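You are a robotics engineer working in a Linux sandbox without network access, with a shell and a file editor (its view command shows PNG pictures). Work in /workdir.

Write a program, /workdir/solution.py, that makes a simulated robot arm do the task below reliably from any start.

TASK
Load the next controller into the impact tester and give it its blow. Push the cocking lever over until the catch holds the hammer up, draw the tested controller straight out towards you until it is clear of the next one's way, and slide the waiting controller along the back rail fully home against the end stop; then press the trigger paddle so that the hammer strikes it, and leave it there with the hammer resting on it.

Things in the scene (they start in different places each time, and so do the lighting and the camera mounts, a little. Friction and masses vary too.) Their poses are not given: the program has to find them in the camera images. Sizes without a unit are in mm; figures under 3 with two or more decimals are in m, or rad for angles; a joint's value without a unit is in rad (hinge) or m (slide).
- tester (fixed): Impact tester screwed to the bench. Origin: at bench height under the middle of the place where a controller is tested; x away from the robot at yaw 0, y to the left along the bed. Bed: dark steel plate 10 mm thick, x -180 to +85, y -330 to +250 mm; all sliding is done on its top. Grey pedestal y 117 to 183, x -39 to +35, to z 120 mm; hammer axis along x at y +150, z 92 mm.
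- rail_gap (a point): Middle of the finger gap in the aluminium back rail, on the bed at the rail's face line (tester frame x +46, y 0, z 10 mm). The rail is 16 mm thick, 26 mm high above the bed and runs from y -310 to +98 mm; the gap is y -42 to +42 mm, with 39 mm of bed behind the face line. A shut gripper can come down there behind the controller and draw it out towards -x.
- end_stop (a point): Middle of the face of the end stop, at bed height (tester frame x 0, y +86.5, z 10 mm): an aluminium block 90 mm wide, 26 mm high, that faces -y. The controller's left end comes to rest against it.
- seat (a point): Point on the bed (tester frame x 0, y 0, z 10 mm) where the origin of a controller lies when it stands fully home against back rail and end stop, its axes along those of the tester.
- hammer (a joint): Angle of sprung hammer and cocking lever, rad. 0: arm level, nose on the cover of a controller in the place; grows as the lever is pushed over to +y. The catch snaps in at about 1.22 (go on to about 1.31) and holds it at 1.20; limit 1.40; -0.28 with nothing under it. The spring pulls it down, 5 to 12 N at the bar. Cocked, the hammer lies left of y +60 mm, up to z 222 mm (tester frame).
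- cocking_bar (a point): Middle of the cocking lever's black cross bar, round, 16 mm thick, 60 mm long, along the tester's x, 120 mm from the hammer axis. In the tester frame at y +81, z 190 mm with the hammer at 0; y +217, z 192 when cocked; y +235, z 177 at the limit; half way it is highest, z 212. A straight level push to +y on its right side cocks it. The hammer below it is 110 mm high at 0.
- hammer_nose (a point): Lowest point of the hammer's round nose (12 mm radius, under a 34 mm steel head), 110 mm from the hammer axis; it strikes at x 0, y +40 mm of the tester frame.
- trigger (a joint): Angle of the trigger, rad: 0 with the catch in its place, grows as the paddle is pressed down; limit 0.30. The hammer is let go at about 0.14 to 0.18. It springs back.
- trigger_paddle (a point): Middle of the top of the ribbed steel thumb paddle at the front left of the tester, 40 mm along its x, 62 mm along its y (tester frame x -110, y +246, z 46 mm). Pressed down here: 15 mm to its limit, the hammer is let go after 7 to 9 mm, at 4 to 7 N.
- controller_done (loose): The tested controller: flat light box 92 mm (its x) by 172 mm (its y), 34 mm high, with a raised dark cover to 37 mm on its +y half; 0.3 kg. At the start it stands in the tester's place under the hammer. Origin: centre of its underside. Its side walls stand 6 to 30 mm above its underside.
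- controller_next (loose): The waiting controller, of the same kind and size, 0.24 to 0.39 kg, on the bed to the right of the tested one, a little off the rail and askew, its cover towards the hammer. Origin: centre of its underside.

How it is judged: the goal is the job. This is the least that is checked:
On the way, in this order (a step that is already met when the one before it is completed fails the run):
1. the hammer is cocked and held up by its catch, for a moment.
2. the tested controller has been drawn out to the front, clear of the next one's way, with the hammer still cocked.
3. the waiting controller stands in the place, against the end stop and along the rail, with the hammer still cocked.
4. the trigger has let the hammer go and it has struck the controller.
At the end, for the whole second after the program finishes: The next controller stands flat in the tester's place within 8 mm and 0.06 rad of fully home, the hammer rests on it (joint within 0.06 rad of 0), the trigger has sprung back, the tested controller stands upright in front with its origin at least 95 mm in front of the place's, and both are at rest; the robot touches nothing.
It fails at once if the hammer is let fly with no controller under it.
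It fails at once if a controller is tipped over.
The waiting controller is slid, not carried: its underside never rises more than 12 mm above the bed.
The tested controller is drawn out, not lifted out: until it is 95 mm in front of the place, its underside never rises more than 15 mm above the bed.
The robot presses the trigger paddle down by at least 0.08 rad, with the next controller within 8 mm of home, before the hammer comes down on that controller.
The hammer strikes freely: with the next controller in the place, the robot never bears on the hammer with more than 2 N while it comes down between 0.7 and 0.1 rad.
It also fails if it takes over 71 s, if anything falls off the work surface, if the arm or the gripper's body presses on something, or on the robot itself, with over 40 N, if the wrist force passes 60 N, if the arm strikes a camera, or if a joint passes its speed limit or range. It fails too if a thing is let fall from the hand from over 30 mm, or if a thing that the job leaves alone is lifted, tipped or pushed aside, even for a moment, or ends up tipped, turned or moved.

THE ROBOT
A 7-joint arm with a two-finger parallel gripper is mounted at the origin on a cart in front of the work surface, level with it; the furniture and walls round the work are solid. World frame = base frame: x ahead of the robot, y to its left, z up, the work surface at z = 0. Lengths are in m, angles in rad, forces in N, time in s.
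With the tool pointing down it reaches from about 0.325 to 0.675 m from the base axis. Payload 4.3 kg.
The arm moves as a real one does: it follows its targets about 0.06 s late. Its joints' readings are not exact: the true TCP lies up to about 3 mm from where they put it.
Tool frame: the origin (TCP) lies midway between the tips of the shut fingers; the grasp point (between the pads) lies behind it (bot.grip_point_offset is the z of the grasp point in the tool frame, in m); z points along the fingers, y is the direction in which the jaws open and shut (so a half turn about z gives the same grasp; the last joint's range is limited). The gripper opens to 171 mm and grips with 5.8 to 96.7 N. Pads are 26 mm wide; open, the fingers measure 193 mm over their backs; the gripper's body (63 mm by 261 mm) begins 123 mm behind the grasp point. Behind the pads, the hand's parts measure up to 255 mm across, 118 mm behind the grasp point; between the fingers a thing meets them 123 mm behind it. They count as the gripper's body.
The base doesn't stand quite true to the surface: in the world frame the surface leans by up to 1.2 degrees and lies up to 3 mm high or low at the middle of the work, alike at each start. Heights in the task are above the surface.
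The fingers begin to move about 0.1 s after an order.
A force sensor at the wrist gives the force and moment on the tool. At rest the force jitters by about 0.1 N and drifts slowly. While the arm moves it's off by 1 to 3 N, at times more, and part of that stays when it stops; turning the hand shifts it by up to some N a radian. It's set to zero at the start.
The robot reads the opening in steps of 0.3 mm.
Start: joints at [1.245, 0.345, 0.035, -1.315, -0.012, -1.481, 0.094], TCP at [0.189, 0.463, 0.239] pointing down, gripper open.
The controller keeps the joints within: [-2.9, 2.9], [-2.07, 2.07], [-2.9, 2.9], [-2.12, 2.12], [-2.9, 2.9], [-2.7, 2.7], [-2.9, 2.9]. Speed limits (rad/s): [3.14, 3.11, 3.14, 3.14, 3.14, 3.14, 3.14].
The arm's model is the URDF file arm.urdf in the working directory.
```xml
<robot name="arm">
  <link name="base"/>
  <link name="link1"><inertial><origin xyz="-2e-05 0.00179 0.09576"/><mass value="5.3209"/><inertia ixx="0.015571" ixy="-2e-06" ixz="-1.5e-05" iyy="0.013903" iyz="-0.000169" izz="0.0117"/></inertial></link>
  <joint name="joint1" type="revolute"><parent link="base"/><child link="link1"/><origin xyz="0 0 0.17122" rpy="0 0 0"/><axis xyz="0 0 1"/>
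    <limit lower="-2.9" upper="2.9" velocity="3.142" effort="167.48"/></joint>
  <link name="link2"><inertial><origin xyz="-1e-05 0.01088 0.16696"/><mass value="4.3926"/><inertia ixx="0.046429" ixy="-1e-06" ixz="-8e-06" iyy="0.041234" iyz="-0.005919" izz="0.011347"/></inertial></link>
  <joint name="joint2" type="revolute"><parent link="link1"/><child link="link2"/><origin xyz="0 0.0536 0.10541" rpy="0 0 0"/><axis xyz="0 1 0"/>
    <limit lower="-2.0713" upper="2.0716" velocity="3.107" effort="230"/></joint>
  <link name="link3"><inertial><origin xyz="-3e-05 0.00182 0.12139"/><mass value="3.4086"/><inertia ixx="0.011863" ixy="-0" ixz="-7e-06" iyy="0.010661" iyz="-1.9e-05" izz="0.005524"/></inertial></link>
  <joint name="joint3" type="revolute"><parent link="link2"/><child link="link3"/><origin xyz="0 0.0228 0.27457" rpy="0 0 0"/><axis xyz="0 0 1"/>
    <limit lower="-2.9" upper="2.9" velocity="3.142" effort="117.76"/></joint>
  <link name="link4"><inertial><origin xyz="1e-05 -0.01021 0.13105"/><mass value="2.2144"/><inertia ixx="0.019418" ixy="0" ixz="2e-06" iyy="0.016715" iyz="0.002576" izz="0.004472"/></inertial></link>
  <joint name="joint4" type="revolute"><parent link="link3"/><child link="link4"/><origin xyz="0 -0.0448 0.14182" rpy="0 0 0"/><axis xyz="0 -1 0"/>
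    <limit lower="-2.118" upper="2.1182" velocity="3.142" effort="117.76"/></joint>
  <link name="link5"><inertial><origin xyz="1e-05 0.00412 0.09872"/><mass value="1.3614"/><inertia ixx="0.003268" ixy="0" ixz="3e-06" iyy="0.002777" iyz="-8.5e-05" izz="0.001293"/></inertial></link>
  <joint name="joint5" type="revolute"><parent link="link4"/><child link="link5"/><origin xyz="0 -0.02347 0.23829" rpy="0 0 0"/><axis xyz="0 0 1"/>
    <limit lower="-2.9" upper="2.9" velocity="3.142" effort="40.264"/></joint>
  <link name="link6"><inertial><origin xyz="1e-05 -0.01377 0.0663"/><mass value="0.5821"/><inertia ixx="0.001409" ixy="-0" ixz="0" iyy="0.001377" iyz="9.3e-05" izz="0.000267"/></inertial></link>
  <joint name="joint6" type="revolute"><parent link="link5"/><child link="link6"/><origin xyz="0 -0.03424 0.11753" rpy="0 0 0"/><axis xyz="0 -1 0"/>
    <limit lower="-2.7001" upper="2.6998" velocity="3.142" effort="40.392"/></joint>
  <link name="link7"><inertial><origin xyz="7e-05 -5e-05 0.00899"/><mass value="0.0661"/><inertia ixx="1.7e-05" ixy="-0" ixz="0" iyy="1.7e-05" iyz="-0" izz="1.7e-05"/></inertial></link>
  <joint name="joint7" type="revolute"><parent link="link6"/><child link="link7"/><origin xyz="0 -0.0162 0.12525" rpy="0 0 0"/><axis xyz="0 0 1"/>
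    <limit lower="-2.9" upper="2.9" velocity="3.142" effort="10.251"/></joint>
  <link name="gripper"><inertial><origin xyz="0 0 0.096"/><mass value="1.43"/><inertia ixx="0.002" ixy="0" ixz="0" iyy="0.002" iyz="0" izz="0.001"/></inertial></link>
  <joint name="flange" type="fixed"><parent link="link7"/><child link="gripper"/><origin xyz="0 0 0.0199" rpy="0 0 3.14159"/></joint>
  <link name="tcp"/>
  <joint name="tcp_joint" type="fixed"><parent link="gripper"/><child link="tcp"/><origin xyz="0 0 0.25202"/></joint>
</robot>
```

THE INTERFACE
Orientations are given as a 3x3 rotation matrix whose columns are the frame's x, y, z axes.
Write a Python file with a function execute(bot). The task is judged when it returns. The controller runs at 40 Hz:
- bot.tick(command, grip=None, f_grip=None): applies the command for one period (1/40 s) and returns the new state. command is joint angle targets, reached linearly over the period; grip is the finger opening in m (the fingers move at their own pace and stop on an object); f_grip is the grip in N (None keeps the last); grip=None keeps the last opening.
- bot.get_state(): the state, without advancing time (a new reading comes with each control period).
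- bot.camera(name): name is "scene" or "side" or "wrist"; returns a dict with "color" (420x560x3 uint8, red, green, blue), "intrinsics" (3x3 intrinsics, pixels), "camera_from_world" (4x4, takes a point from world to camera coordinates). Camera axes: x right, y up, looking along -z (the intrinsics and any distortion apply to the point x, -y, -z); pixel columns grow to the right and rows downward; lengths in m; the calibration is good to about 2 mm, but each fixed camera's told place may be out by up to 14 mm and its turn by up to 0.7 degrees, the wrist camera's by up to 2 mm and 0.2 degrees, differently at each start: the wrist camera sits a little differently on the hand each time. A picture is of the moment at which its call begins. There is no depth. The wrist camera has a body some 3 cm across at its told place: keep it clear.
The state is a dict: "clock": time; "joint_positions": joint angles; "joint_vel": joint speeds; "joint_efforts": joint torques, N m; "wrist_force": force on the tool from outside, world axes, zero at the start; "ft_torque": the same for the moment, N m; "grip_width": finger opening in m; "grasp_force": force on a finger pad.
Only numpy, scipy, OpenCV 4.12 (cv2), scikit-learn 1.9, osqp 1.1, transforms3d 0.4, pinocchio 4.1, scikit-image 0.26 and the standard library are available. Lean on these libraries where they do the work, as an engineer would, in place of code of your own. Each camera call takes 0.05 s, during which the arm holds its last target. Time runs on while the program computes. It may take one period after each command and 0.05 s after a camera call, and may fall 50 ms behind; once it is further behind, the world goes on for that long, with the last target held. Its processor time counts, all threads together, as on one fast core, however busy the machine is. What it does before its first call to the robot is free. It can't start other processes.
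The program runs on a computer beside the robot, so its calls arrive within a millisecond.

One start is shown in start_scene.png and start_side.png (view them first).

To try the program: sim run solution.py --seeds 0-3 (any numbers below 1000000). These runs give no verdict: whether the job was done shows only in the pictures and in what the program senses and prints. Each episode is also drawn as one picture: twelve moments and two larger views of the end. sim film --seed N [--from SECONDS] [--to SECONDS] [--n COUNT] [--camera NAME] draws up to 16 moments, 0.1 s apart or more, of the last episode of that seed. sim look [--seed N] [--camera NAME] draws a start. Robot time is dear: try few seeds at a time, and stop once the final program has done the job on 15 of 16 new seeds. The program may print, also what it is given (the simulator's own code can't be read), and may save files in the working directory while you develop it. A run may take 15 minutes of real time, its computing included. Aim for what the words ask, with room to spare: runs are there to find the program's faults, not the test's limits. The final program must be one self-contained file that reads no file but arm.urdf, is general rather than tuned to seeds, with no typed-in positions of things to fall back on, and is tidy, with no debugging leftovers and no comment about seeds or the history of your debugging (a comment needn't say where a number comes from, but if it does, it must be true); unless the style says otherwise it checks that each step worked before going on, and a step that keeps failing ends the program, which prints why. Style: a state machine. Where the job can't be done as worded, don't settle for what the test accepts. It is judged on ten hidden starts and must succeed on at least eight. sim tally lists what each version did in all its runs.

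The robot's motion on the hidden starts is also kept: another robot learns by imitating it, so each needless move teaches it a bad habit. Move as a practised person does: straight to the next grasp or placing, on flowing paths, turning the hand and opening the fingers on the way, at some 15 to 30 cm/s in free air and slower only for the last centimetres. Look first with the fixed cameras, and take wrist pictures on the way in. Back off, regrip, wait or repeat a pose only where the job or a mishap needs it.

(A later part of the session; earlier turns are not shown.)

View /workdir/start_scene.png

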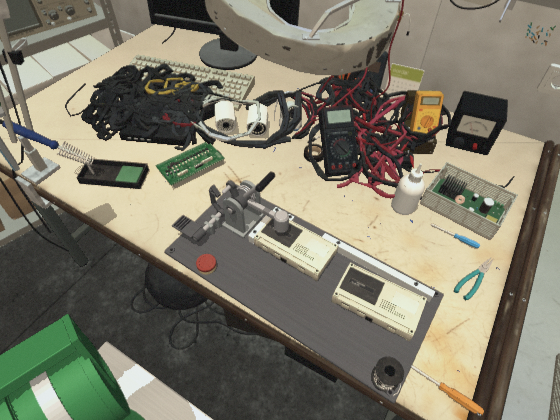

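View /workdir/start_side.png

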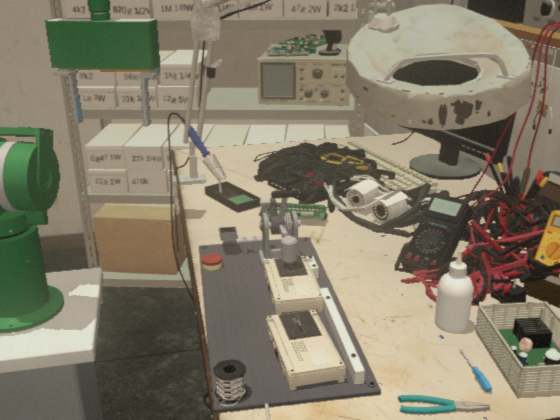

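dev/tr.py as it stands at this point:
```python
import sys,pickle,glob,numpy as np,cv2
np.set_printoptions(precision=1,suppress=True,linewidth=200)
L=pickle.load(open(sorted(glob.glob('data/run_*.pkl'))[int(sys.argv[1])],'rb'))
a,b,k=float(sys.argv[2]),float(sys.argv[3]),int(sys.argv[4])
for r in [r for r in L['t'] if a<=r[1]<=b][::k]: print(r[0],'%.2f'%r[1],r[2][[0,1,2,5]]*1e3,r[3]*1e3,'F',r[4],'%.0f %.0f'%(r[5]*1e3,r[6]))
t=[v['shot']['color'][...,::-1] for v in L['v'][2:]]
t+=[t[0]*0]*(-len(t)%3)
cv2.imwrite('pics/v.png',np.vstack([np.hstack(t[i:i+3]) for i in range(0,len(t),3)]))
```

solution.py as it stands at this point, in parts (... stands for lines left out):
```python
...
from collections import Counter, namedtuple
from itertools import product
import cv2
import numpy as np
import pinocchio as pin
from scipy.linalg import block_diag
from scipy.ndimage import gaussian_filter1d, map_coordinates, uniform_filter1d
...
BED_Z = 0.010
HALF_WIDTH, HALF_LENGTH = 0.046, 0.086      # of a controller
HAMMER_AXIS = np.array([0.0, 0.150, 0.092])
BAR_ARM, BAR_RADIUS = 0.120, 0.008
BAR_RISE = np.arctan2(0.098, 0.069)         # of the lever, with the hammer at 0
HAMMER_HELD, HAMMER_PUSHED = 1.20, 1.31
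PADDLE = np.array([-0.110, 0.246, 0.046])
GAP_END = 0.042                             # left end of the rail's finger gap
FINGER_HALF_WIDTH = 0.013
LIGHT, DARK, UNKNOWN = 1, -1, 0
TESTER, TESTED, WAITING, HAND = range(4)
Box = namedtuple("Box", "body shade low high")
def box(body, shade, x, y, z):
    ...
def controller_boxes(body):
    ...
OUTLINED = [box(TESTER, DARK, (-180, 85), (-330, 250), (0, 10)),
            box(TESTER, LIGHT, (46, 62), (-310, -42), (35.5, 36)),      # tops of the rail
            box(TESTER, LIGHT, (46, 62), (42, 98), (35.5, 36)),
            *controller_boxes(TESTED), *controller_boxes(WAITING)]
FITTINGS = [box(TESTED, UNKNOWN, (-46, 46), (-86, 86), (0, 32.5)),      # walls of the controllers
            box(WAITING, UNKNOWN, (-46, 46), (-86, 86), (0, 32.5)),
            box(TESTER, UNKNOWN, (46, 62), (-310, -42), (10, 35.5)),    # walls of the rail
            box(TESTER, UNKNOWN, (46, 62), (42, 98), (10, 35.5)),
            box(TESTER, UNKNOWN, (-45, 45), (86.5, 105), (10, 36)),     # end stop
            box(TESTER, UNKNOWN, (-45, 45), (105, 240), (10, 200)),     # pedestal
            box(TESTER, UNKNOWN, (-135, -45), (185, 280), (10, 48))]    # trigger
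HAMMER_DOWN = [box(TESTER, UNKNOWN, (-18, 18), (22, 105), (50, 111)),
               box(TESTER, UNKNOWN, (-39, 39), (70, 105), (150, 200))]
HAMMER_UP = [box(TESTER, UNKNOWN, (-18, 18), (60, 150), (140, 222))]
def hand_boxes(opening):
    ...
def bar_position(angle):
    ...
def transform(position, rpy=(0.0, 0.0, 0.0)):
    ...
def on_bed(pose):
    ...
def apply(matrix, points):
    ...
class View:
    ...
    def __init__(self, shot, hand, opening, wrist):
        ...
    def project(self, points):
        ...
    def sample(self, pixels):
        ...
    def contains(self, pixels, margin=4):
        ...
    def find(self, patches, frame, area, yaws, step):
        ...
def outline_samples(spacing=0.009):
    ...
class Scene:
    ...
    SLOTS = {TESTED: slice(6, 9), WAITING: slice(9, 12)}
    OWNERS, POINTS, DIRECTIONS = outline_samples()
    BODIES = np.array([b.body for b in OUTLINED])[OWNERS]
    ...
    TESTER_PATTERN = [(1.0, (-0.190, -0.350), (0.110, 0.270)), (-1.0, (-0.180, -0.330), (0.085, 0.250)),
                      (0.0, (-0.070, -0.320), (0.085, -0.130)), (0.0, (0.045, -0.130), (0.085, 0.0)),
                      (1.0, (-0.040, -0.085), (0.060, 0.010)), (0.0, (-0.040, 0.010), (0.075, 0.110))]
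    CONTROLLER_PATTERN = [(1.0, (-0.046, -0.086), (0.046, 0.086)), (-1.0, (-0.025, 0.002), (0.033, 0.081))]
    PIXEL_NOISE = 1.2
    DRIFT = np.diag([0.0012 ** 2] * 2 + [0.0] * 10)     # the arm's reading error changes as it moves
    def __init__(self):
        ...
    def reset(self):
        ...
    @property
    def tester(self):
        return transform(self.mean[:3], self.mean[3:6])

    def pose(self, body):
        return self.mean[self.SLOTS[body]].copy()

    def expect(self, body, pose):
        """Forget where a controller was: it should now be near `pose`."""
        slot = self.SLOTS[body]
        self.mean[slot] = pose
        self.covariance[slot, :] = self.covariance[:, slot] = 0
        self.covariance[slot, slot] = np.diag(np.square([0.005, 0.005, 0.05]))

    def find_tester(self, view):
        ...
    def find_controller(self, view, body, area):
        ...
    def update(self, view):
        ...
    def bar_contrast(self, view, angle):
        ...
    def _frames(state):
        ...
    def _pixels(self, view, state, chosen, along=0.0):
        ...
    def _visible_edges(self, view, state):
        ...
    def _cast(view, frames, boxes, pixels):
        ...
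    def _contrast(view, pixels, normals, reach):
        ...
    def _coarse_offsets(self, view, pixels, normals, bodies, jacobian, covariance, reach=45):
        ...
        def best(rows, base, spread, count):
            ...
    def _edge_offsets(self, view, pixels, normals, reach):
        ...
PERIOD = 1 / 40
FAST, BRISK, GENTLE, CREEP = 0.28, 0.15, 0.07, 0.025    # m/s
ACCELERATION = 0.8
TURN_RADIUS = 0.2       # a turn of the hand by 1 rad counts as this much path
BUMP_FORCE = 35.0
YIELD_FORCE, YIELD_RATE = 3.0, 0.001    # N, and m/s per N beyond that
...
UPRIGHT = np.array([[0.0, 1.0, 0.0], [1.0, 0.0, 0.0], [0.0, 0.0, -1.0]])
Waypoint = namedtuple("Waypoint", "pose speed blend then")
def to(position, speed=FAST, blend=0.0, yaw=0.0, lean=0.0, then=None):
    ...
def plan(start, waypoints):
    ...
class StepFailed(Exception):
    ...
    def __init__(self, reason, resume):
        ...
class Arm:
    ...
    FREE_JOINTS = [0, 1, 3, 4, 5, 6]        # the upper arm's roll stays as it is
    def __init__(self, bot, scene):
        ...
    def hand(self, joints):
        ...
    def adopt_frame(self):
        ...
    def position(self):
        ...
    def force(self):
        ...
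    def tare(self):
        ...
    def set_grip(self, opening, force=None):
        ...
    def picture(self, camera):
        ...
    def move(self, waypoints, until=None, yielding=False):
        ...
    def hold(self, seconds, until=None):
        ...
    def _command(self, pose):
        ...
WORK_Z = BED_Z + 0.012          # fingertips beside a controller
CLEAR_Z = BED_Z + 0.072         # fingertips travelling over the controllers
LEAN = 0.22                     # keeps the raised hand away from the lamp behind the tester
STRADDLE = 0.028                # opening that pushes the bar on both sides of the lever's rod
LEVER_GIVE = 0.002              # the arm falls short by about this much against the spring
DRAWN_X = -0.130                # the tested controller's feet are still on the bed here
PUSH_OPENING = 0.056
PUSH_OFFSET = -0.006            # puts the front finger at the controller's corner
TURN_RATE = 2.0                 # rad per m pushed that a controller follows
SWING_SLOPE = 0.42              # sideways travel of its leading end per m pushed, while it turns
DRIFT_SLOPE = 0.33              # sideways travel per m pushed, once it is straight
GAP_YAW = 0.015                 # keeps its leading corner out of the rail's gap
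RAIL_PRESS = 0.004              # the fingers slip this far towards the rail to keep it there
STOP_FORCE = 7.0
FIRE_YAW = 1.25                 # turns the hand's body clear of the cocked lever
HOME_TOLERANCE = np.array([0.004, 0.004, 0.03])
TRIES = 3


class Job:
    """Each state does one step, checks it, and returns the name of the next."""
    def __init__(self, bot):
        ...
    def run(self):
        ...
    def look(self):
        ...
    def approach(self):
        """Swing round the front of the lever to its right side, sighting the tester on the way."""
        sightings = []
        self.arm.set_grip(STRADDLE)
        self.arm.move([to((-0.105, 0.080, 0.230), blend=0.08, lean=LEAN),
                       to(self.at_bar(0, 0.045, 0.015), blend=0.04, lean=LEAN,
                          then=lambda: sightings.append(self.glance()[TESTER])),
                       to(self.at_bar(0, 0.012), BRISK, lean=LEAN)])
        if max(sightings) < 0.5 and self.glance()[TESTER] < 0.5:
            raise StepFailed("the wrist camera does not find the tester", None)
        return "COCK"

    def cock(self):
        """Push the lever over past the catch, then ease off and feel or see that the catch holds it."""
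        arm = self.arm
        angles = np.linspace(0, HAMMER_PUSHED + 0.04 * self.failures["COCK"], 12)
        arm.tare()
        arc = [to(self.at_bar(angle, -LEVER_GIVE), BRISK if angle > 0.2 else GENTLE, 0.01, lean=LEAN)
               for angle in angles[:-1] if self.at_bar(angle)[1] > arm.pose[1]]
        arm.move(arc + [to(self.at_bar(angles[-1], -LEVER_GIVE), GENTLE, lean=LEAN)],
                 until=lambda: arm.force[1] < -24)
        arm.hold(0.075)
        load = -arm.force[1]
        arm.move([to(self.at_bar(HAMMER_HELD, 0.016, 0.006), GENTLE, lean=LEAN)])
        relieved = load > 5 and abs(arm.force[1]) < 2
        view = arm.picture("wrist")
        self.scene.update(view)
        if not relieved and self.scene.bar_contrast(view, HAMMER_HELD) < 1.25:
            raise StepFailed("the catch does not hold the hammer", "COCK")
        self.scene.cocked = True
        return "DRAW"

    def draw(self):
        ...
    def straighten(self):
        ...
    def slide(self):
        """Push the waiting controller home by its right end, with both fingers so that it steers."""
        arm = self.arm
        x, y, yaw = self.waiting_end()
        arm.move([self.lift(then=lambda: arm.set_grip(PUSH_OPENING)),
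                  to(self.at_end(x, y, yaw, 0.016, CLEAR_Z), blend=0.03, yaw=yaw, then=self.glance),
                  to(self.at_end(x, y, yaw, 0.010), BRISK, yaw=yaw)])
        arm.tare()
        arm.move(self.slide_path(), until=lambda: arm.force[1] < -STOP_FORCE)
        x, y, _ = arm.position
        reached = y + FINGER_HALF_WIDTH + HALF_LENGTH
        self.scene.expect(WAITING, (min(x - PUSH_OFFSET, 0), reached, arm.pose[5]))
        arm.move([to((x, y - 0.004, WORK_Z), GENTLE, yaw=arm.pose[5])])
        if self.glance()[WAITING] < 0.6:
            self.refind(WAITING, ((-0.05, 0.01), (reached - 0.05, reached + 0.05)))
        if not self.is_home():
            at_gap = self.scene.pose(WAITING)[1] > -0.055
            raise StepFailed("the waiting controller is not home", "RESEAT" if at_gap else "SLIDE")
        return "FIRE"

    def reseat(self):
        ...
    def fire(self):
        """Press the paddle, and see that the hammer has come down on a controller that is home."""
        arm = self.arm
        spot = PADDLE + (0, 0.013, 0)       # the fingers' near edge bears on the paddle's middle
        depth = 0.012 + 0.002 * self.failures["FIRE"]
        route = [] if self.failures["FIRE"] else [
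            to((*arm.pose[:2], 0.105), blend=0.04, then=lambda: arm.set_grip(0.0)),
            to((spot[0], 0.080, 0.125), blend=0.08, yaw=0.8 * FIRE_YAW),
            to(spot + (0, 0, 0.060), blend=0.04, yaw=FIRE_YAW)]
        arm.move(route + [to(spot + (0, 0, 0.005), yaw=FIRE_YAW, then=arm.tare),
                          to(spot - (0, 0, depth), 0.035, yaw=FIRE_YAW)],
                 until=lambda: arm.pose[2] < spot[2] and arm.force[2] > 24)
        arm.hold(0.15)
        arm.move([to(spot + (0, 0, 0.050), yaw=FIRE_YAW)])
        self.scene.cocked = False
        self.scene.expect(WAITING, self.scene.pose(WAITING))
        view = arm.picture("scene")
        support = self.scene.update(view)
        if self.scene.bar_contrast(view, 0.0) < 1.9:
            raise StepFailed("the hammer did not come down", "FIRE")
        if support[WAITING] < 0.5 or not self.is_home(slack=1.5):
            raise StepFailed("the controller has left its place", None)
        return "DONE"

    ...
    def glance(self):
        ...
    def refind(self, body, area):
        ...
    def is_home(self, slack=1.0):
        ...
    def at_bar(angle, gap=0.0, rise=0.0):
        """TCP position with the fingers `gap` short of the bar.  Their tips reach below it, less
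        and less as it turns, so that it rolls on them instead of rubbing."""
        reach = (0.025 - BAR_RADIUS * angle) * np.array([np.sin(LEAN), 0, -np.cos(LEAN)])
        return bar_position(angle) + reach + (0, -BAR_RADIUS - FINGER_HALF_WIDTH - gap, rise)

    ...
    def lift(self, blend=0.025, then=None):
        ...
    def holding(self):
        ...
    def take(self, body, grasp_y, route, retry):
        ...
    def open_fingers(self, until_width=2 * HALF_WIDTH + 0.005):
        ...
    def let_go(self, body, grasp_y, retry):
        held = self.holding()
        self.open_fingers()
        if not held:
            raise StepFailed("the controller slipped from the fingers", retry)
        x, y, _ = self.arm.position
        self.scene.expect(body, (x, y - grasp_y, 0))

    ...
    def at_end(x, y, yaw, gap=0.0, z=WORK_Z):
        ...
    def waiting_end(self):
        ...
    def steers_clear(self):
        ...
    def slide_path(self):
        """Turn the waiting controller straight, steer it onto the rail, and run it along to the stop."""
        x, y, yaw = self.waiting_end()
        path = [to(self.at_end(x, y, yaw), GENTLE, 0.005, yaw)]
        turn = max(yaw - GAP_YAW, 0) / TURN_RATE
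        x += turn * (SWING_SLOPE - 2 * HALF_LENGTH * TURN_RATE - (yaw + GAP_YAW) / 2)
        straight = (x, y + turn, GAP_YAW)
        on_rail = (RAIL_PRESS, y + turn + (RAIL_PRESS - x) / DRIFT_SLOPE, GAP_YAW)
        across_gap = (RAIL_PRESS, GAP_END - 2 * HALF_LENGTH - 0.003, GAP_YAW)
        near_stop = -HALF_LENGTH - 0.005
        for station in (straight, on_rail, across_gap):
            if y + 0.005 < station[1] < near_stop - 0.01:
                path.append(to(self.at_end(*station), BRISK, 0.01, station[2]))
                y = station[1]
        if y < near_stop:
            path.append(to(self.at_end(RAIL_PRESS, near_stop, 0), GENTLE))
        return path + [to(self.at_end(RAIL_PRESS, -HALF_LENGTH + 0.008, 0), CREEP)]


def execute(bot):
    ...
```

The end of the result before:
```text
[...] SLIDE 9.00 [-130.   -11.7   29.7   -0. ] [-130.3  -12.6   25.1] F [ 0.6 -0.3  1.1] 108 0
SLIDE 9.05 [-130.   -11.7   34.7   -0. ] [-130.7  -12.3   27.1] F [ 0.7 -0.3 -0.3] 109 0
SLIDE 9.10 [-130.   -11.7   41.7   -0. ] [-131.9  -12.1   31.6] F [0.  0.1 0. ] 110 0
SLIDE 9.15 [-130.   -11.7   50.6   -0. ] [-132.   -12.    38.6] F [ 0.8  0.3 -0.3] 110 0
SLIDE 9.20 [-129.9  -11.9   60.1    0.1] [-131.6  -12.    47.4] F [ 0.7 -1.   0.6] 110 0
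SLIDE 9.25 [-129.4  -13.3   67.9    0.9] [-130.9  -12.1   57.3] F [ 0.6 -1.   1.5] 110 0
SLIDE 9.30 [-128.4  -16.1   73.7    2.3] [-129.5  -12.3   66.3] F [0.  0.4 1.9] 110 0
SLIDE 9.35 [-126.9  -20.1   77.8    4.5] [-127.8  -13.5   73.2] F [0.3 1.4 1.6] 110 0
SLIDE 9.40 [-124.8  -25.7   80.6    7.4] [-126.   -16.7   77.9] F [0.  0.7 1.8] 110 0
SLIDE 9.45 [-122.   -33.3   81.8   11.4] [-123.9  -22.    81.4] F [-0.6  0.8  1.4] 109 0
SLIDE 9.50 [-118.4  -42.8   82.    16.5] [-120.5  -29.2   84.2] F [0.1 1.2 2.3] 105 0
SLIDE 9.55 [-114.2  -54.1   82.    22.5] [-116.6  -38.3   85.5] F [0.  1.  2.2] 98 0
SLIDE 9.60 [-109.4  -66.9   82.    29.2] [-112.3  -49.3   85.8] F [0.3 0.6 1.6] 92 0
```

```bash
cd /workdir; python - <<'E'
s=open('solution.py').read()
def rep(a,b):
    global s
    assert s.count(a)==1,a
    s=s.replace(a,b)
rep('''    def expect(self, body, pose):
        """Forget where a controller was: it should now be near `pose`."""''','''    def expect(self, body, pose, doubt=(0.005, 0.005, 0.05)):
        """Forget where a controller was: it should now be near `pose`."""''')
rep("np.diag(np.square([0.005, 0.005, 0.05]))","np.diag(np.square(doubt))")
rep("self.scene.expect(body, (x, y - grasp_y, 0))","self.scene.expect(body, (x, y - grasp_y, 0), doubt=(0.002, 0.002, 0.015))")
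rep("STOP_FORCE = 7.0\n","STOP_FORCE, JAM_FORCE = 7.0, 16.0       # N: creeping up to a stop, and on the way there\n")
rep('''        arm.tare()
        arm.move(self.slide_path(), until=lambda: arm.force[1] < -STOP_FORCE)
''','''        creeping = -HALF_LENGTH - FINGER_HALF_WIDTH - 0.004
        arm.tare()
        arm.move(self.slide_path(), until=lambda: -arm.force[1] > (STOP_FORCE if arm.pose[1] > creeping else JAM_FORCE))
''')
rep('''        path = [to(self.at_end(x, y, yaw), GENTLE, 0.005, yaw)]
''','''        lead = min(0.006, max(near_stop - y, 0))        # the first touch is gentle
        x, y = x - lead * np.sin(yaw), y + lead * np.cos(yaw)
        path = [to(self.at_end(x, y, yaw), GENTLE, 0.003, yaw)]
''')
rep('''        near_stop = -HALF_LENGTH - 0.005
''','')
rep('''        x, y, yaw = self.waiting_end()
        lead''','''        x, y, yaw = self.waiting_end()
        near_stop = -HALF_LENGTH - 0.005
        lead''')
rep("if y < near_stop:","if y < near_stop - 0.001:")
rep('''        self.scene.expect(WAITING, self.scene.pose(WAITING))
''','''        for body in (TESTED, WAITING):
            self.scene.expect(body, self.scene.pose(body))
''')
rep('''        if support[WAITING] < 0.5 or not self.is_home(slack=1.5):
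            raise StepFailed("the controller has left its place", None)''','''        if support.min() < 0.5 or not self.is_home(slack=1.5) or self.scene.pose(TESTED)[0] > DRAWN_X + 0.02:
            raise StepFailed("a controller has left its place", None)''')
rep('''        arm.move(self.slide_path(), until=lambda: -arm.force[1] > (STOP_FORCE if arm.pose[1] > creeping else JAM_FORCE))''','''        arm.move(self.slide_path(),
                 until=lambda: -arm.force[1] > (STOP_FORCE if arm.pose[1] > creeping else JAM_FORCE))''')
open('solution.py','w').write(s)
E
cat solution.py dev/wrap.py > dev/run.py; sim run dev/run.py --seeds 101,103; python dev/tr.py -1 2.9 4.8 2;  python dev/tr.py -1 11.2 13.8 3
```

```text
seed 101: ran (19.17 s)
  peaks (forces smoothed over 0.04 s; joint_speed as a share of its limit): {'wrist_N': 24.06, 'joint_speed': 0.3}
  printed:
    > LOOK 0.00
        scene [ 97.4 100.   93.4] [ 552.3  -10.1   -0.2  -12.    10.2    8.8   -1.7   -0.7   -6.6  -21.1 -224.   173.1]
        side [100. 100. 100.] [ 546.3  -18.9   -0.2  -19.7   10.4    3.    -1.5   -0.8   -7.8  -21.9 -224.2  170.9]
    > APPROACH 0.10
        wrist [100. 100.   0.] [ 544.1  -25.    -0.9  -22.7   12.3   -1.6   -1.7   -1.6   -9.8  -21.9 -224.4  172. ]
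    > COCK 2.95
        wrist [100.   0.   0.] [ 543.1  -24.5   -0.4  -21.6   14.3   -9.4   -1.8   -1.7   -8.6  -21.8 -224.4  172.9]
    > DRAW 5.20
        wrist [ 93.8 100.    0. ] [ 543.6  -24.9   -0.3  -20.8   14.2   -9.6   -1.9   -2.4   -6.6  -21.9 -224.5  173.3]
    > SLIDE 8.90
        wrist [ 89.5   0.  100. ] [ 545.9  -23.7   -0.5  -18.2   14.4  -11.2 -130.9   -3.5    0.   -21.3 -224.6  179.5]
        wrist [ 93.8  62.5 100. ] [ 545.4  -24.1   -0.4  -18.7   15.7  -11.6 -131.    -3.9    2.7   -0.5    0.4    4.7]
    > FIRE 13.82
        scene [ 97.2  93.9 100. ] [ 545.6  -23.8   -0.5  -19.7   16.1  -10.9 -130.8   -3.6    6.4   -0.9    1.9   -4.8]
    Done: the next controller is home and has had its blow.
    F  APPROACH [-2.3 -2.5  1.6] COCK [  9.1 -18.5  19. ] DRAW [ 8.1 -2.3 18.5] SLIDE [  1.8 -13.1   3.5] FIRE [-4.7 -4.5 14. ] maxq7 2.26
seed 103: ran (19.2 s)
  peaks (forces smoothed over 0.04 s; joint_speed as a share of its limit): {'wrist_N': 26.12, 'joint_speed': 0.35}
  printed:
    > LOOK 0.00
        scene [ 96.  100.   97.9] [ 543.7  -55.    -0.2   -9.3    8.4   75.1   -1.4   -0.9   -7.4  -20.2 -218.4  221.3]
        side [ 95.6 100.  100. ] [ 536.8  -44.2    0.3  -17.7   15.2   73.4   -1.    -1.3   -7.9  -21.4 -218.7  214.8]
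    > APPROACH 0.10
        wrist [ 89.5 100.    0. ] [ 542.4  -48.3   -0.6  -20.1   14.9   67.8   -1.2   -2.    -9.9  -21.4 -218.8  215.5]
    > COCK 3.02
        wrist [84.1  0.   0. ] [ 540.7  -47.8    0.1  -18.7   16.9   60.7   -1.2   -2.1   -8.6  -21.4 -218.8  216. ]
    > DRAW 5.28
        wrist [ 93.8 100.    0. ] [ 541.9  -48.1   -0.1  -17.4   16.2   60.5   -1.4   -2.7   -6.6  -21.4 -218.9  216.3]
    > SLIDE 8.97
        wrist [ 92.6   0.  100. ] [ 544.8  -46.9   -0.3  -15.5   15.9   59.8 -131.    -2.6    0.   -21.1 -218.7  220.7]
        wrist [ 93.8  68.8 100. ] [ 544.3  -47.    -0.3  -15.9   17.1   59.3 -130.8   -2.5    2.2   -0.2   -0.5    0.6]
    > FIRE 13.85
        scene [ 96.  97. 100.] [ 544.2  -47.4   -0.4  -16.6   17.1   59.9 -131.    -2.2    5.2   -0.4    1.1   -6.5]
    Done: the next controller is home and has had its blow.
    F  APPROACH [-1.9  2.7  2.7] COCK [  8.9 -21.1  18.6] DRAW [ 4.6 -2.6 16.7] SLIDE [ -2.6 -13.4   3.8] FIRE [-4.6  5.1 14.9] maxq7 2.39
seed 101 drawn, picture: /workdir/pics/film_25_101.png
seed 103 drawn, picture: /workdir/pics/film_25_103.png
2 run
APPROACH 2.90 [  5.5  44.8 167.1  -0. ] [  6.9  38.6 171.9] F [0.9 0.5 0.6] 28 0
APPROACH 2.95 [  5.5  47.1 166.1  -0. ] [  7.1  44.1 169.9] F [0.3 1.9 0.3] 28 0
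APPROACH 3.00 [  5.5  47.8 165.8  -0. ] [  6.6  47.6 168.3] F [-0.1  2.7  0.2] 28 0
COCK 3.05 [  5.5  48.6 165.7  -0. ] [  6.3  49.  167.4] F [-0.  -0.2 -0.4] 28 0
COCK 3.10 [  5.5  50.3 165.7  -0. ] [  6.2  49.3 167.1] F [-0.  -1.4  0.1] 28 0
COCK 3.15 [  5.5  53.6 165.7  -0. ] [  6.1  50.2 166.9] F [ 0.2 -2.2  0.3] 28 0
COCK 3.20 [  5.5  57.1 165.9  -0. ] [  6.1  52.8 166.8] F [ 0.2 -2.3  0.3] 28 0
COCK 3.25 [  5.4  60.5 166.5  -0. ] [  5.9  56.3 166.6] F [ 0.3 -1.5  0.3] 28 0
COCK 3.30 [  5.4  63.8 167.6  -0. ] [  6.1  60.  166.8] F [-0.9 -6.6  2.2] 28 4
COCK 3.35 [  5.4  66.9 169.3  -0. ] [  6.4  61.1 167.3] F [ -7.4 -17.   12.5] 28 8
COCK 3.40 [  5.3  70.  171.3   0. ] [  6.2  61.8 167.8] F [ -3.9 -20.2  16.8] 28 9
COCK 3.45 [  5.3  74.  173.9   0. ] [  6.1  63.3 169. ] F [ -2.8 -21.1  17.1] 28 9
COCK 3.50 [  5.2  79.3 177.    0. ] [  6.1  66.3 171. ] F [ -2.8 -20.7  18.6] 28 9
COCK 3.55 [  5.1  85.9 180.3   0. ] [  6.1  71.3 173.8] F [ -0.7 -16.6  14.4] 28 7
COCK 3.60 [  5.   92.7 183.3   0. ] [  6.1  78.5 176.8] F [ -0.1 -13.5  12.5] 28 6
COCK 3.65 [  4.8  99.7 185.9   0. ] [  6.   86.3 179.6] F [  0.6 -11.1  10.7] 28 5
COCK 3.70 [  4.7 106.9 188.1   0. ] [  5.9  94.2 182.1] F [ 0.6 -9.6  8.1] 28 4
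COCK 3.75 [  4.6 114.2 189.9   0. ] [  5.8 101.9 184.2] F [ 1.3 -9.5  8. ] 28 4
COCK 3.80 [  4.5 121.6 191.2   0. ] [  5.7 109.6 185.9] F [ 2.3 -9.   6.7] 28 4
COCK 3.85 [  4.4 129.  192.    0. ] [  5.6 117.2 187.4] F [ 2.9 -8.7  4.8] 28 3
COCK 3.90 [  4.3 136.5 192.4   0. ] [  5.4 125.  188.7] F [ 4.3 -7.5 -1.7] 28 3
COCK 3.95 [  4.2 144.  192.3   0. ] [  5.  132.7 189.6] F [ 4.1 -8.1 -3.7] 28 3
COCK 4.00 [  4.1 151.5 191.7   0. ] [  4.4 140.1 190. ] F [ 3.4 -8.3 -4.7] 28 3
COCK 4.05 [  4.  158.9 190.7   0. ] [  4.1 147.4 189.8] F [ 4.2 -8.3 -5.2] 28 3
COCK 4.10 [  3.9 166.3 189.2   0. ] [  3.8 154.3 189. ] F [ 7.7 -9.2 -4. ] 28 4
COCK 4.15 [  3.8 173.5 187.2   0. ] [  3.4 161.  187.8] F [  8.9 -10.6  -0.7] 28 4
COCK 4.20 [  3.6 180.6 184.7   0. ] [  3.1 167.9 186.2] F [  7.7 -10.8  -1.9] 28 4
COCK 4.25 [  3.5 187.5 181.8   0. ] [  3.2 175.  184.1] F [  7.7 -11.5  -6.2] 28 5
COCK 4.30 [  3.4 193.8 178.7   0. ] [  3.2 181.6 181.6] F [  5.1 -13.4  -9.1] 28 6
COCK 4.35 [  3.3 198.6 175.9   0. ] [  3.2 187.8 178.7] F [  4.2 -13.5  -7. ] 28 6
COCK 4.40 [  3.3 202.1 173.7   0. ] [  3.2 193.2 175.8] F [  4.5 -12.8  -5.6] 28 6
COCK 4.45 [  3.2 205.1 171.8   0. ] [  3.2 197.2 173.5] F [  4.5 -12.5  -4.5] 28 6
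COCK 4.50 [  3.2 207.1 170.4   0. ] [  3.2 200.  171.6] F [  4.4 -13.2  -4.6] 28 6
COCK 4.55 [  3.2 207.9 169.9   0. ] [  3.2 202.  170.3] F [  4.2 -12.7  -4.6] 28 6
COCK 4.60 [  3.2 208.  169.9   0. ] [  3.2 203.  169.6] F [  4.1 -13.   -4. ] 28 6
COCK 4.65 [  3.2 208.  169.9   0. ] [  3.2 203.1 169.5] F [  3.6 -13.3  -3.7] 28 6
COCK 4.70 [  3.2 206.8 170.4   0. ] [  3.2 203.2 169.5] F [  3.7 -13.3  -3.5] 28 6
COCK 4.75 [  3.2 204.4 171.5   0. ] [  3.2 203.1 169.5] F [  3.9 -13.3  -3.5] 28 6
COCK 4.80 [  3.2 201.2 173.    0. ] [  3.5 202.4 169.5] F [ 0.5 -7.5  3.7] 28 3
SLIDE 11.20 [  -3.8 -326.8   24.3  216.3] [  -3.2 -328.1   32.1] F [-0.5  1.7  0.1] 56 0
SLIDE 11.28 [  -3.8 -326.6   22.2  216.3] [  -4.  -327.8   25.6] F [-0.6  0.5  0. ] 56 0
SLIDE 11.35 [  -4.1 -325.4   22.   216.6] [  -4.4 -327.7   23.3] F [-0.3  0.3  0.7] 56 0
SLIDE 11.43 [  -4.8 -321.    22.   217.8] [  -5.7 -326.6   20.9] F [ 0.3 -0.7  1.4] 56 0
SLIDE 11.50 [  -5.7 -315.9   22.   219.3] [  -7.8 -321.2   17.9] F [-0.1 -0.5 -0.3] 56 0
SLIDE 11.57 [  -6.6 -309.9   22.   217.4] [  -8.6 -315.1   17.9] F [-0.6  0.6 -0.7] 56 0
SLIDE 11.65 [  -7.2 -301.4   22.   202. ] [  -8.6 -308.4   19.1] F [ 0.  -1.2  0. ] 56 0
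SLIDE 11.72 [  -8.  -291.    22.   181.5] [  -9.  -299.4   19.6] F [-0.6 -1.2 -0.3] 56 0
SLIDE 11.80 [  -8.7 -280.6   22.   160.8] [  -9.7 -288.8   19.8] F [-0.7 -1.2  0.6] 56 0
SLIDE 11.88 [  -9.4 -270.2   22.   140.1] [ -10.3 -278.2   20.2] F [ 0.1 -1.1 -0.1] 56 0
SLIDE 11.95 [ -10.1 -259.7   22.   119.4] [ -10.9 -267.7   20.3] F [ 0.2 -0.9  0.1] 56 0
SLIDE 12.03 [ -10.8 -249.3   22.    98.7] [ -11.6 -257.3   20.4] F [-0.6 -1.   0.3] 56 0
SLIDE 12.10 [ -11.5 -238.9   22.    78.1] [ -12.3 -247.    20.4] F [ 0.1 -0.5 -0.1] 56 0
SLIDE 12.18 [ -12.2 -228.4   22.    57.4] [ -13.1 -236.6   20.4] F [-0.4 -0.6 -0.1] 56 0
SLIDE 12.25 [ -12.9 -218.    22.    36.7] [ -13.8 -226.3   20.5] F [-0.1 -1.4  0.8] 56 0
SLIDE 12.32 [ -12.7 -207.3   22.    20.4] [ -14.4 -215.9   20.5] F [-0.3 -1.3  0.6] 56 0
SLIDE 12.40 [ -10.2 -196.4   22.    15.1] [ -13.8 -205.3   20.8] F [-0.7 -0.5  0.2] 56 0
SLIDE 12.47 [  -6.7 -185.7   22.    15. ] [ -10.8 -194.7   21.2] F [-0.1 -0.3  0.5] 56 0
SLIDE 12.55 [  -3.5 -175.    22.    15. ] [  -6.8 -183.9   21.3] F [-0.5 -1.3  1. ] 56 0
SLIDE 12.62 [  -1.9 -163.8   22.    15. ] [  -3.5 -172.9   21.1] F [ 0.1 -1.4  0.5] 56 0
SLIDE 12.70 [  -1.8 -152.8   22.    14.8] [  -2.3 -161.5   21. ] F [-0.  -1.5  0.3] 56 0
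SLIDE 12.78 [  -1.8 -143.9   22.    13.6] [  -2.2 -150.2   21.3] F [-0.1 -0.2 -0.7] 56 0
SLIDE 12.85 [  -1.8 -137.3   22.    11.8] [  -2.  -141.3   22. ] F [-0.4  0.   0.4] 56 0
SLIDE 12.93 [  -1.9 -132.    22.    10. ] [  -1.7 -135.2   22.4] F [-0.8 -0.9  1.1] 56 0
SLIDE 13.00 [  -1.9 -126.7   22.     8.1] [  -1.8 -130.4   22.3] F [-0.2 -1.3  1.4] 56 0
SLIDE 13.07 [  -1.9 -121.5   22.     6.2] [  -1.8 -125.5   22.2] F [-0.1 -1.3  0.8] 56 0
SLIDE 13.15 [  -1.9 -116.3   22.     4.4] [  -1.9 -120.3   22.1] F [-0.5 -1.1  1.5] 56 0
SLIDE 13.22 [  -2.  -111.    22.     2.5] [  -2.  -115.    22.1] F [-0.9 -1.   1.4] 56 0
SLIDE 13.30 [  -2.  -105.9   22.     0.7] [  -2.  -109.6   22. ] F [-0.2 -1.5  1.3] 56 0
SLIDE 13.38 [  -2.  -102.7   22.     0. ] [  -2.1 -104.5   22. ] F [ 0.  -0.1  1.5] 56 0
SLIDE 13.45 [  -2.  -100.8   22.     0. ] [  -2.  -101.4   22.1] F [-0.9 -1.1  0.8] 56 0
SLIDE 13.53 [ -2.  -98.9  22.    0. ] [ -2.  -99.8  22. ] F [-1.1 -1.6  1.7] 56 0
SLIDE 13.60 [ -2. -97.  22.   0.] [ -2.  -98.7  22. ] F [ -2.3 -11.2   0.6] 56 5
SLIDE 13.68 [ -2.  -99.9  22.    0. ] [ -2.  -98.6  22.1] F [ -1.8 -11.9   0.1] 56 6
SLIDE 13.75 [  -2.  -102.2   22.     0. ] [ -2.  -98.7  22.1] F [ 0.5 -6.  -0.2] 56 3
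```

```bash
cd /workdir; python - <<'E'
s=open('solution.py').read()
def rep(a,b):
    global s
    assert s.count(a)==1,a
    s=s.replace(a,b)
rep('''        reach = (0.025 - BAR_RADIUS * angle) * np.array([np.sin(LEAN), 0, -np.cos(LEAN)])
''','''        reach = np.interp(angle, (0, 0.25, 1.4), (0.025, 0.019, 0.014)) * np.array([np.sin(LEAN), 0, -np.cos(LEAN)])
''')
rep('''        """TCP position with the fingers `gap` short of the bar.  Their tips reach below it, less
        and less as it turns, so that it rolls on them instead of rubbing."""''','''        """TCP position with the fingers `gap` short of the bar.  Their tips reach below it, less
        and less as it turns, so that their friction helps it up rather than holds it down."""''')
rep("to(self.at_bar(0, 0.045, 0.015), blend=0.04","to(self.at_bar(0, 0.045, 0.005), blend=0.04")
rep("to(self.at_bar(0, 0.012), BRISK, lean=LEAN)","to(self.at_bar(0, 0.013, -0.010), BRISK, lean=LEAN)")
rep("until=lambda: arm.force[1] < -24)","until=lambda: arm.pose[1] > self.at_bar(HAMMER_HELD)[1] and arm.force[1] < -22)")
open('solution.py','w').write(s)
E
cat solution.py dev/wrap.py > dev/run.py; sim run dev/run.py --seeds 103 | grep -v wrist.\\[; python dev/tr.py -1 2.5 5.2 2
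```

```text
seed 103: ran (19.3 s)
  peaks (forces smoothed over 0.04 s; joint_speed as a share of its limit): {'wrist_N': 15.95, 'joint_speed': 0.35}
  printed:
    > LOOK 0.00
        scene [ 96.  100.   97.9] [ 543.7  -55.    -0.2   -9.3    8.4   75.1   -1.4   -0.9   -7.4  -20.2 -218.4  221.3]
        side [ 95.6 100.  100. ] [ 536.8  -44.2    0.3  -17.7   15.2   73.4   -1.    -1.3   -7.9  -21.4 -218.7  214.8]
    > APPROACH 0.10
    > COCK 3.02
    > DRAW 5.38
    > SLIDE 9.07
    > FIRE 13.95
        scene [ 96. 100. 100.] [ 544.3  -47.4   -0.4  -16.7   17.6   60.2 -130.4   -2.4   10.    -0.7    1.2  -13.4]
    Done: the next controller is home and has had its blow.
    F  APPROACH [-1.9  2.7  2.7] COCK [  7.5 -14.8 -10.2] DRAW [ 6.  -2.7 16.8] SLIDE [ -2.3 -14.    3.8] FIRE [-5.5  5.1 14.6] maxq7 2.39
seed 103 drawn, picture: /workdir/pics/film_26_103.png
1 run
APPROACH 2.50 [-11.   25.9 178.9  -0. ] [-23.5  28.9 185.2] F [ 0.4  0.9 -0.4] 28 0
APPROACH 2.55 [ -4.4  23.9 174.5  -0. ] [-15.2  24.7 179.7] F [ 1.3  0.1 -0.6] 28 0
APPROACH 2.65 [  0.5  23.8 170.6  -0. ] [ -5.9  22.5 171.3] F [ 0.8  0.8 -1.6] 28 0
APPROACH 2.70 [  3.5  25.3 167.4  -0. ] [ -4.5  23.7 170.2] F [-1.8  0.3  0.1] 28 0
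APPROACH 2.75 [  5.1  28.4 164.7  -0. ] [ -0.4  24.5 168.8] F [0.7 0.1 1.5] 28 0
APPROACH 2.80 [  5.5  33.3 162.1  -0. ] [  2.7  26.8 166.2] F [ 1.1 -1.   1. ] 28 0
APPROACH 2.85 [  5.5  39.  159.4  -0. ] [  4.8  31.2 163.8] F [-0.1 -0.1 -0.1] 28 0
APPROACH 2.90 [  5.5  43.4 157.4  -0. ] [  6.9  36.8 162.2] F [0.9 0.2 0.6] 28 0
APPROACH 2.95 [  5.5  45.9 156.2  -0. ] [  7.3  42.3 160.2] F [0.4 1.7 0.4] 28 0
APPROACH 3.00 [  5.5  46.8 155.8  -0. ] [  6.8  46.2 158.4] F [-0.   2.7  0.2] 28 0
COCK 3.05 [  5.5  47.5 156.1  -0. ] [  6.4  47.8 157.5] F [-0.  -0.2 -0.5] 28 0
COCK 3.10 [  5.5  48.9 157.1  -0. ] [  6.3  48.2 157.3] F [ 0.1 -1.3  0.2] 28 0
COCK 3.15 [  5.5  51.6 158.9  -0. ] [  6.3  49.  157.4] F [ 0.  -2.1  0.2] 28 0
COCK 3.20 [  5.5  54.5 160.8  -0. ] [  6.2  51.1 157.5] F [ 1.1 -2.1  0.5] 28 0
COCK 3.25 [  5.4  57.4 162.8  -0. ] [  4.9  54.  157.6] F [ 0.2 -1.6  0.1] 28 0
COCK 3.30 [  5.4  60.3 164.8  -0. ] [  4.2  57.2 158.6] F [-0.  -1.9  0.1] 28 0
COCK 3.35 [  5.3  63.1 166.9  -0. ] [  4.   60.1 160.2] F [-0.1 -5.  -3.1] 28 1
COCK 3.40 [  5.2  65.8 169.1  -0. ] [  4.   62.4 162.5] F [ 0.1 -5.  -3.1] 28 2
COCK 3.45 [  5.1  68.6 171.4  -0. ] [  3.9  65.1 165.1] F [ 0.3 -5.  -2.7] 28 2
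COCK 3.50 [  5.   71.8 174.    0. ] [  4.   68.  168.1] F [ 0.2 -4.9 -3. ] 28 2
COCK 3.55 [  4.7  76.  177.2   0. ] [  4.   71.  171.4] F [ 0.2 -5.1 -3. ] 28 2
COCK 3.60 [  4.5  81.5 181.    0. ] [  4.   75.  175.1] F [ 0.2 -5.7 -2.8] 28 2
COCK 3.65 [  4.3  88.  184.8   0. ] [  3.9  80.2 179.3] F [ 0.2 -5.6 -2.9] 28 2
COCK 3.70 [  4.1  94.8 187.7   0. ] [  3.9  86.6 183.6] F [-0.4 -5.2 -3.9] 28 2
COCK 3.75 [  4.  102.  190.1   0. ] [  4.   93.7 187.4] F [-0.1 -5.8 -3.2] 28 2
COCK 3.80 [  4.  109.2 192.    0. ] [  3.9 101.1 190.1] F [ 0.8 -6.  -3.9] 28 2
COCK 3.85 [  3.9 116.6 193.4   0. ] [  3.9 108.5 192.1] F [ 0.8 -6.9 -3.4] 28 2
COCK 3.90 [  3.9 124.  194.3   0. ] [  3.8 115.8 193.8] F [ 0.2 -6.8 -4.7] 28 3
COCK 3.95 [  3.8 131.5 194.8   0. ] [  3.8 123.2 195.3] F [ 0.9 -7.7 -4.8] 28 3
COCK 4.00 [  3.7 139.  194.8   0. ] [  3.7 130.6 196.6] F [ 0.2 -7.7 -5.7] 28 3
COCK 4.05 [  3.7 146.5 194.3   0. ] [  3.6 137.9 197.7] F [-0.1 -7.8 -6.1] 28 3
COCK 4.10 [  3.6 153.9 193.4   0. ] [  3.5 145.3 198.1] F [ 0.8 -7.9 -5.6] 28 3
COCK 4.15 [  3.6 161.3 191.9   0. ] [  3.3 152.3 197.6] F [  4.6 -10.5  -6.2] 28 4
COCK 4.20 [  3.5 168.5 190.1   0. ] [  2.9 158.9 196.6] F [  7.2 -10.9  -4.6] 28 5
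COCK 4.25 [  3.4 175.7 187.7   0. ] [  2.9 165.6 195.1] F [  7.1 -11.2  -5. ] 28 5
COCK 4.30 [  3.4 182.6 184.9   0. ] [  3.  172.7 193.1] F [  5.  -11.6  -6.9] 28 5
COCK 4.35 [  3.3 189.3 181.7   0. ] [  3.  179.5 190.8] F [  3.2 -14.1 -10. ] 28 6
COCK 4.40 [  3.3 195.2 178.5   0. ] [  3.1 185.9 188. ] F [  2.3 -14.8  -8.5] 28 6
COCK 4.45 [  3.2 199.6 175.8   0. ] [  3.1 192.1 184.9] F [  1.7 -13.3  -6.8] 28 6
COCK 4.50 [  3.2 202.9 173.6   0. ] [  3.1 197.  182. ] F [  1.8 -13.4  -6.6] 28 6
COCK 4.55 [  3.2 205.6 171.6   0. ] [  3.1 200.5 179.7] F [  0.8 -13.2  -5.2] 28 6
COCK 4.60 [  3.1 207.4 170.4   0. ] [  3.1 203.2 177.9] F [  0.6 -13.7  -4.5] 28 6
COCK 4.65 [  3.1 207.9 170.    0. ] [  3.1 205.  176.6] F [  0.9 -13.5  -4.8] 28 6
COCK 4.70 [  3.1 208.  170.    0. ] [  3.1 205.8 176. ] F [  1.  -14.   -4.5] 28 6
COCK 4.75 [  3.1 208.  170.    0. ] [  3.1 205.8 176. ] F [  0.6 -14.4  -3.9] 28 6
COCK 4.80 [  3.1 206.9 170.5   0. ] [  3.1 205.8 176. ] F [  0.5 -14.2  -4. ] 28 6
COCK 4.85 [  3.2 204.4 171.7   0. ] [  3.1 205.8 176. ] F [  0.8 -14.1  -4. ] 28 6
COCK 4.90 [  3.2 201.3 173.2   0. ] [  3.4 205.1 176. ] F [-2.1 -8.7  2. ] 28 4
COCK 4.95 [  3.2 198.1 174.7   0. ] [  3.9 203.2 176.5] F [-2.5 -6.5  4.2] 28 3
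COCK 5.00 [  3.2 194.9 176.1   0. ] [  4.5 200.8 177.5] F [-2.9 -6.6  4.4] 28 3
COCK 5.05 [  3.2 191.8 177.6   0. ] [  4.8 197.9 178.8] F [-0.9 -6.7  5.3] 28 3
COCK 5.10 [  3.2 188.6 179.1   0. ] [  4.8 194.8 180.1] F [ 0.2 -4.   2. ] 28 1
COCK 5.15 [  3.2 185.4 180.6   0. ] [  4.2 192.7 180.9] F [-0.  -0.7  0.2] 28 0
COCK 5.20 [  3.2 182.3 182.1   0. ] [  3.5 189.6 181.7] F [ 0.4 -1.   0.1] 28 0
```

```bash
cd /workdir; sed -i 's/(0.025, 0.019, 0.014)/(0.029, 0.024, 0.019)/' solution.py; awk 'length>120' solution.py; sim run solution.py --seeds 200-203 | grep -v drawn
```

```text
seed 200: ran (4.1 s)
  peaks (forces smoothed over 0.04 s; joint_speed as a share of its limit): {'wrist_N': 28.74, 'joint_speed': 0.27}
  printed:
    APPROACH failed: the hand ran into something.
    Giving up in APPROACH.
seed 201: ran (18.97 s)
  peaks (forces smoothed over 0.04 s; joint_speed as a share of its limit): {'wrist_N': 26.79, 'joint_speed': 0.3}
  printed:
    Done: the next controller is home and has had its blow.
seed 202: ran (21.5 s)
  peaks (forces smoothed over 0.04 s; joint_speed as a share of its limit): {'wrist_N': 14.64, 'joint_speed': 0.31}
  printed:
    Done: the next controller is home and has had its blow.
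seed 203: ran (19.1 s)
  peaks (forces smoothed over 0.04 s; joint_speed as a share of its limit): {'wrist_N': 15.17, 'joint_speed': 0.27}
  printed:
    Done: the next controller is home and has had its blow.
4 run
```

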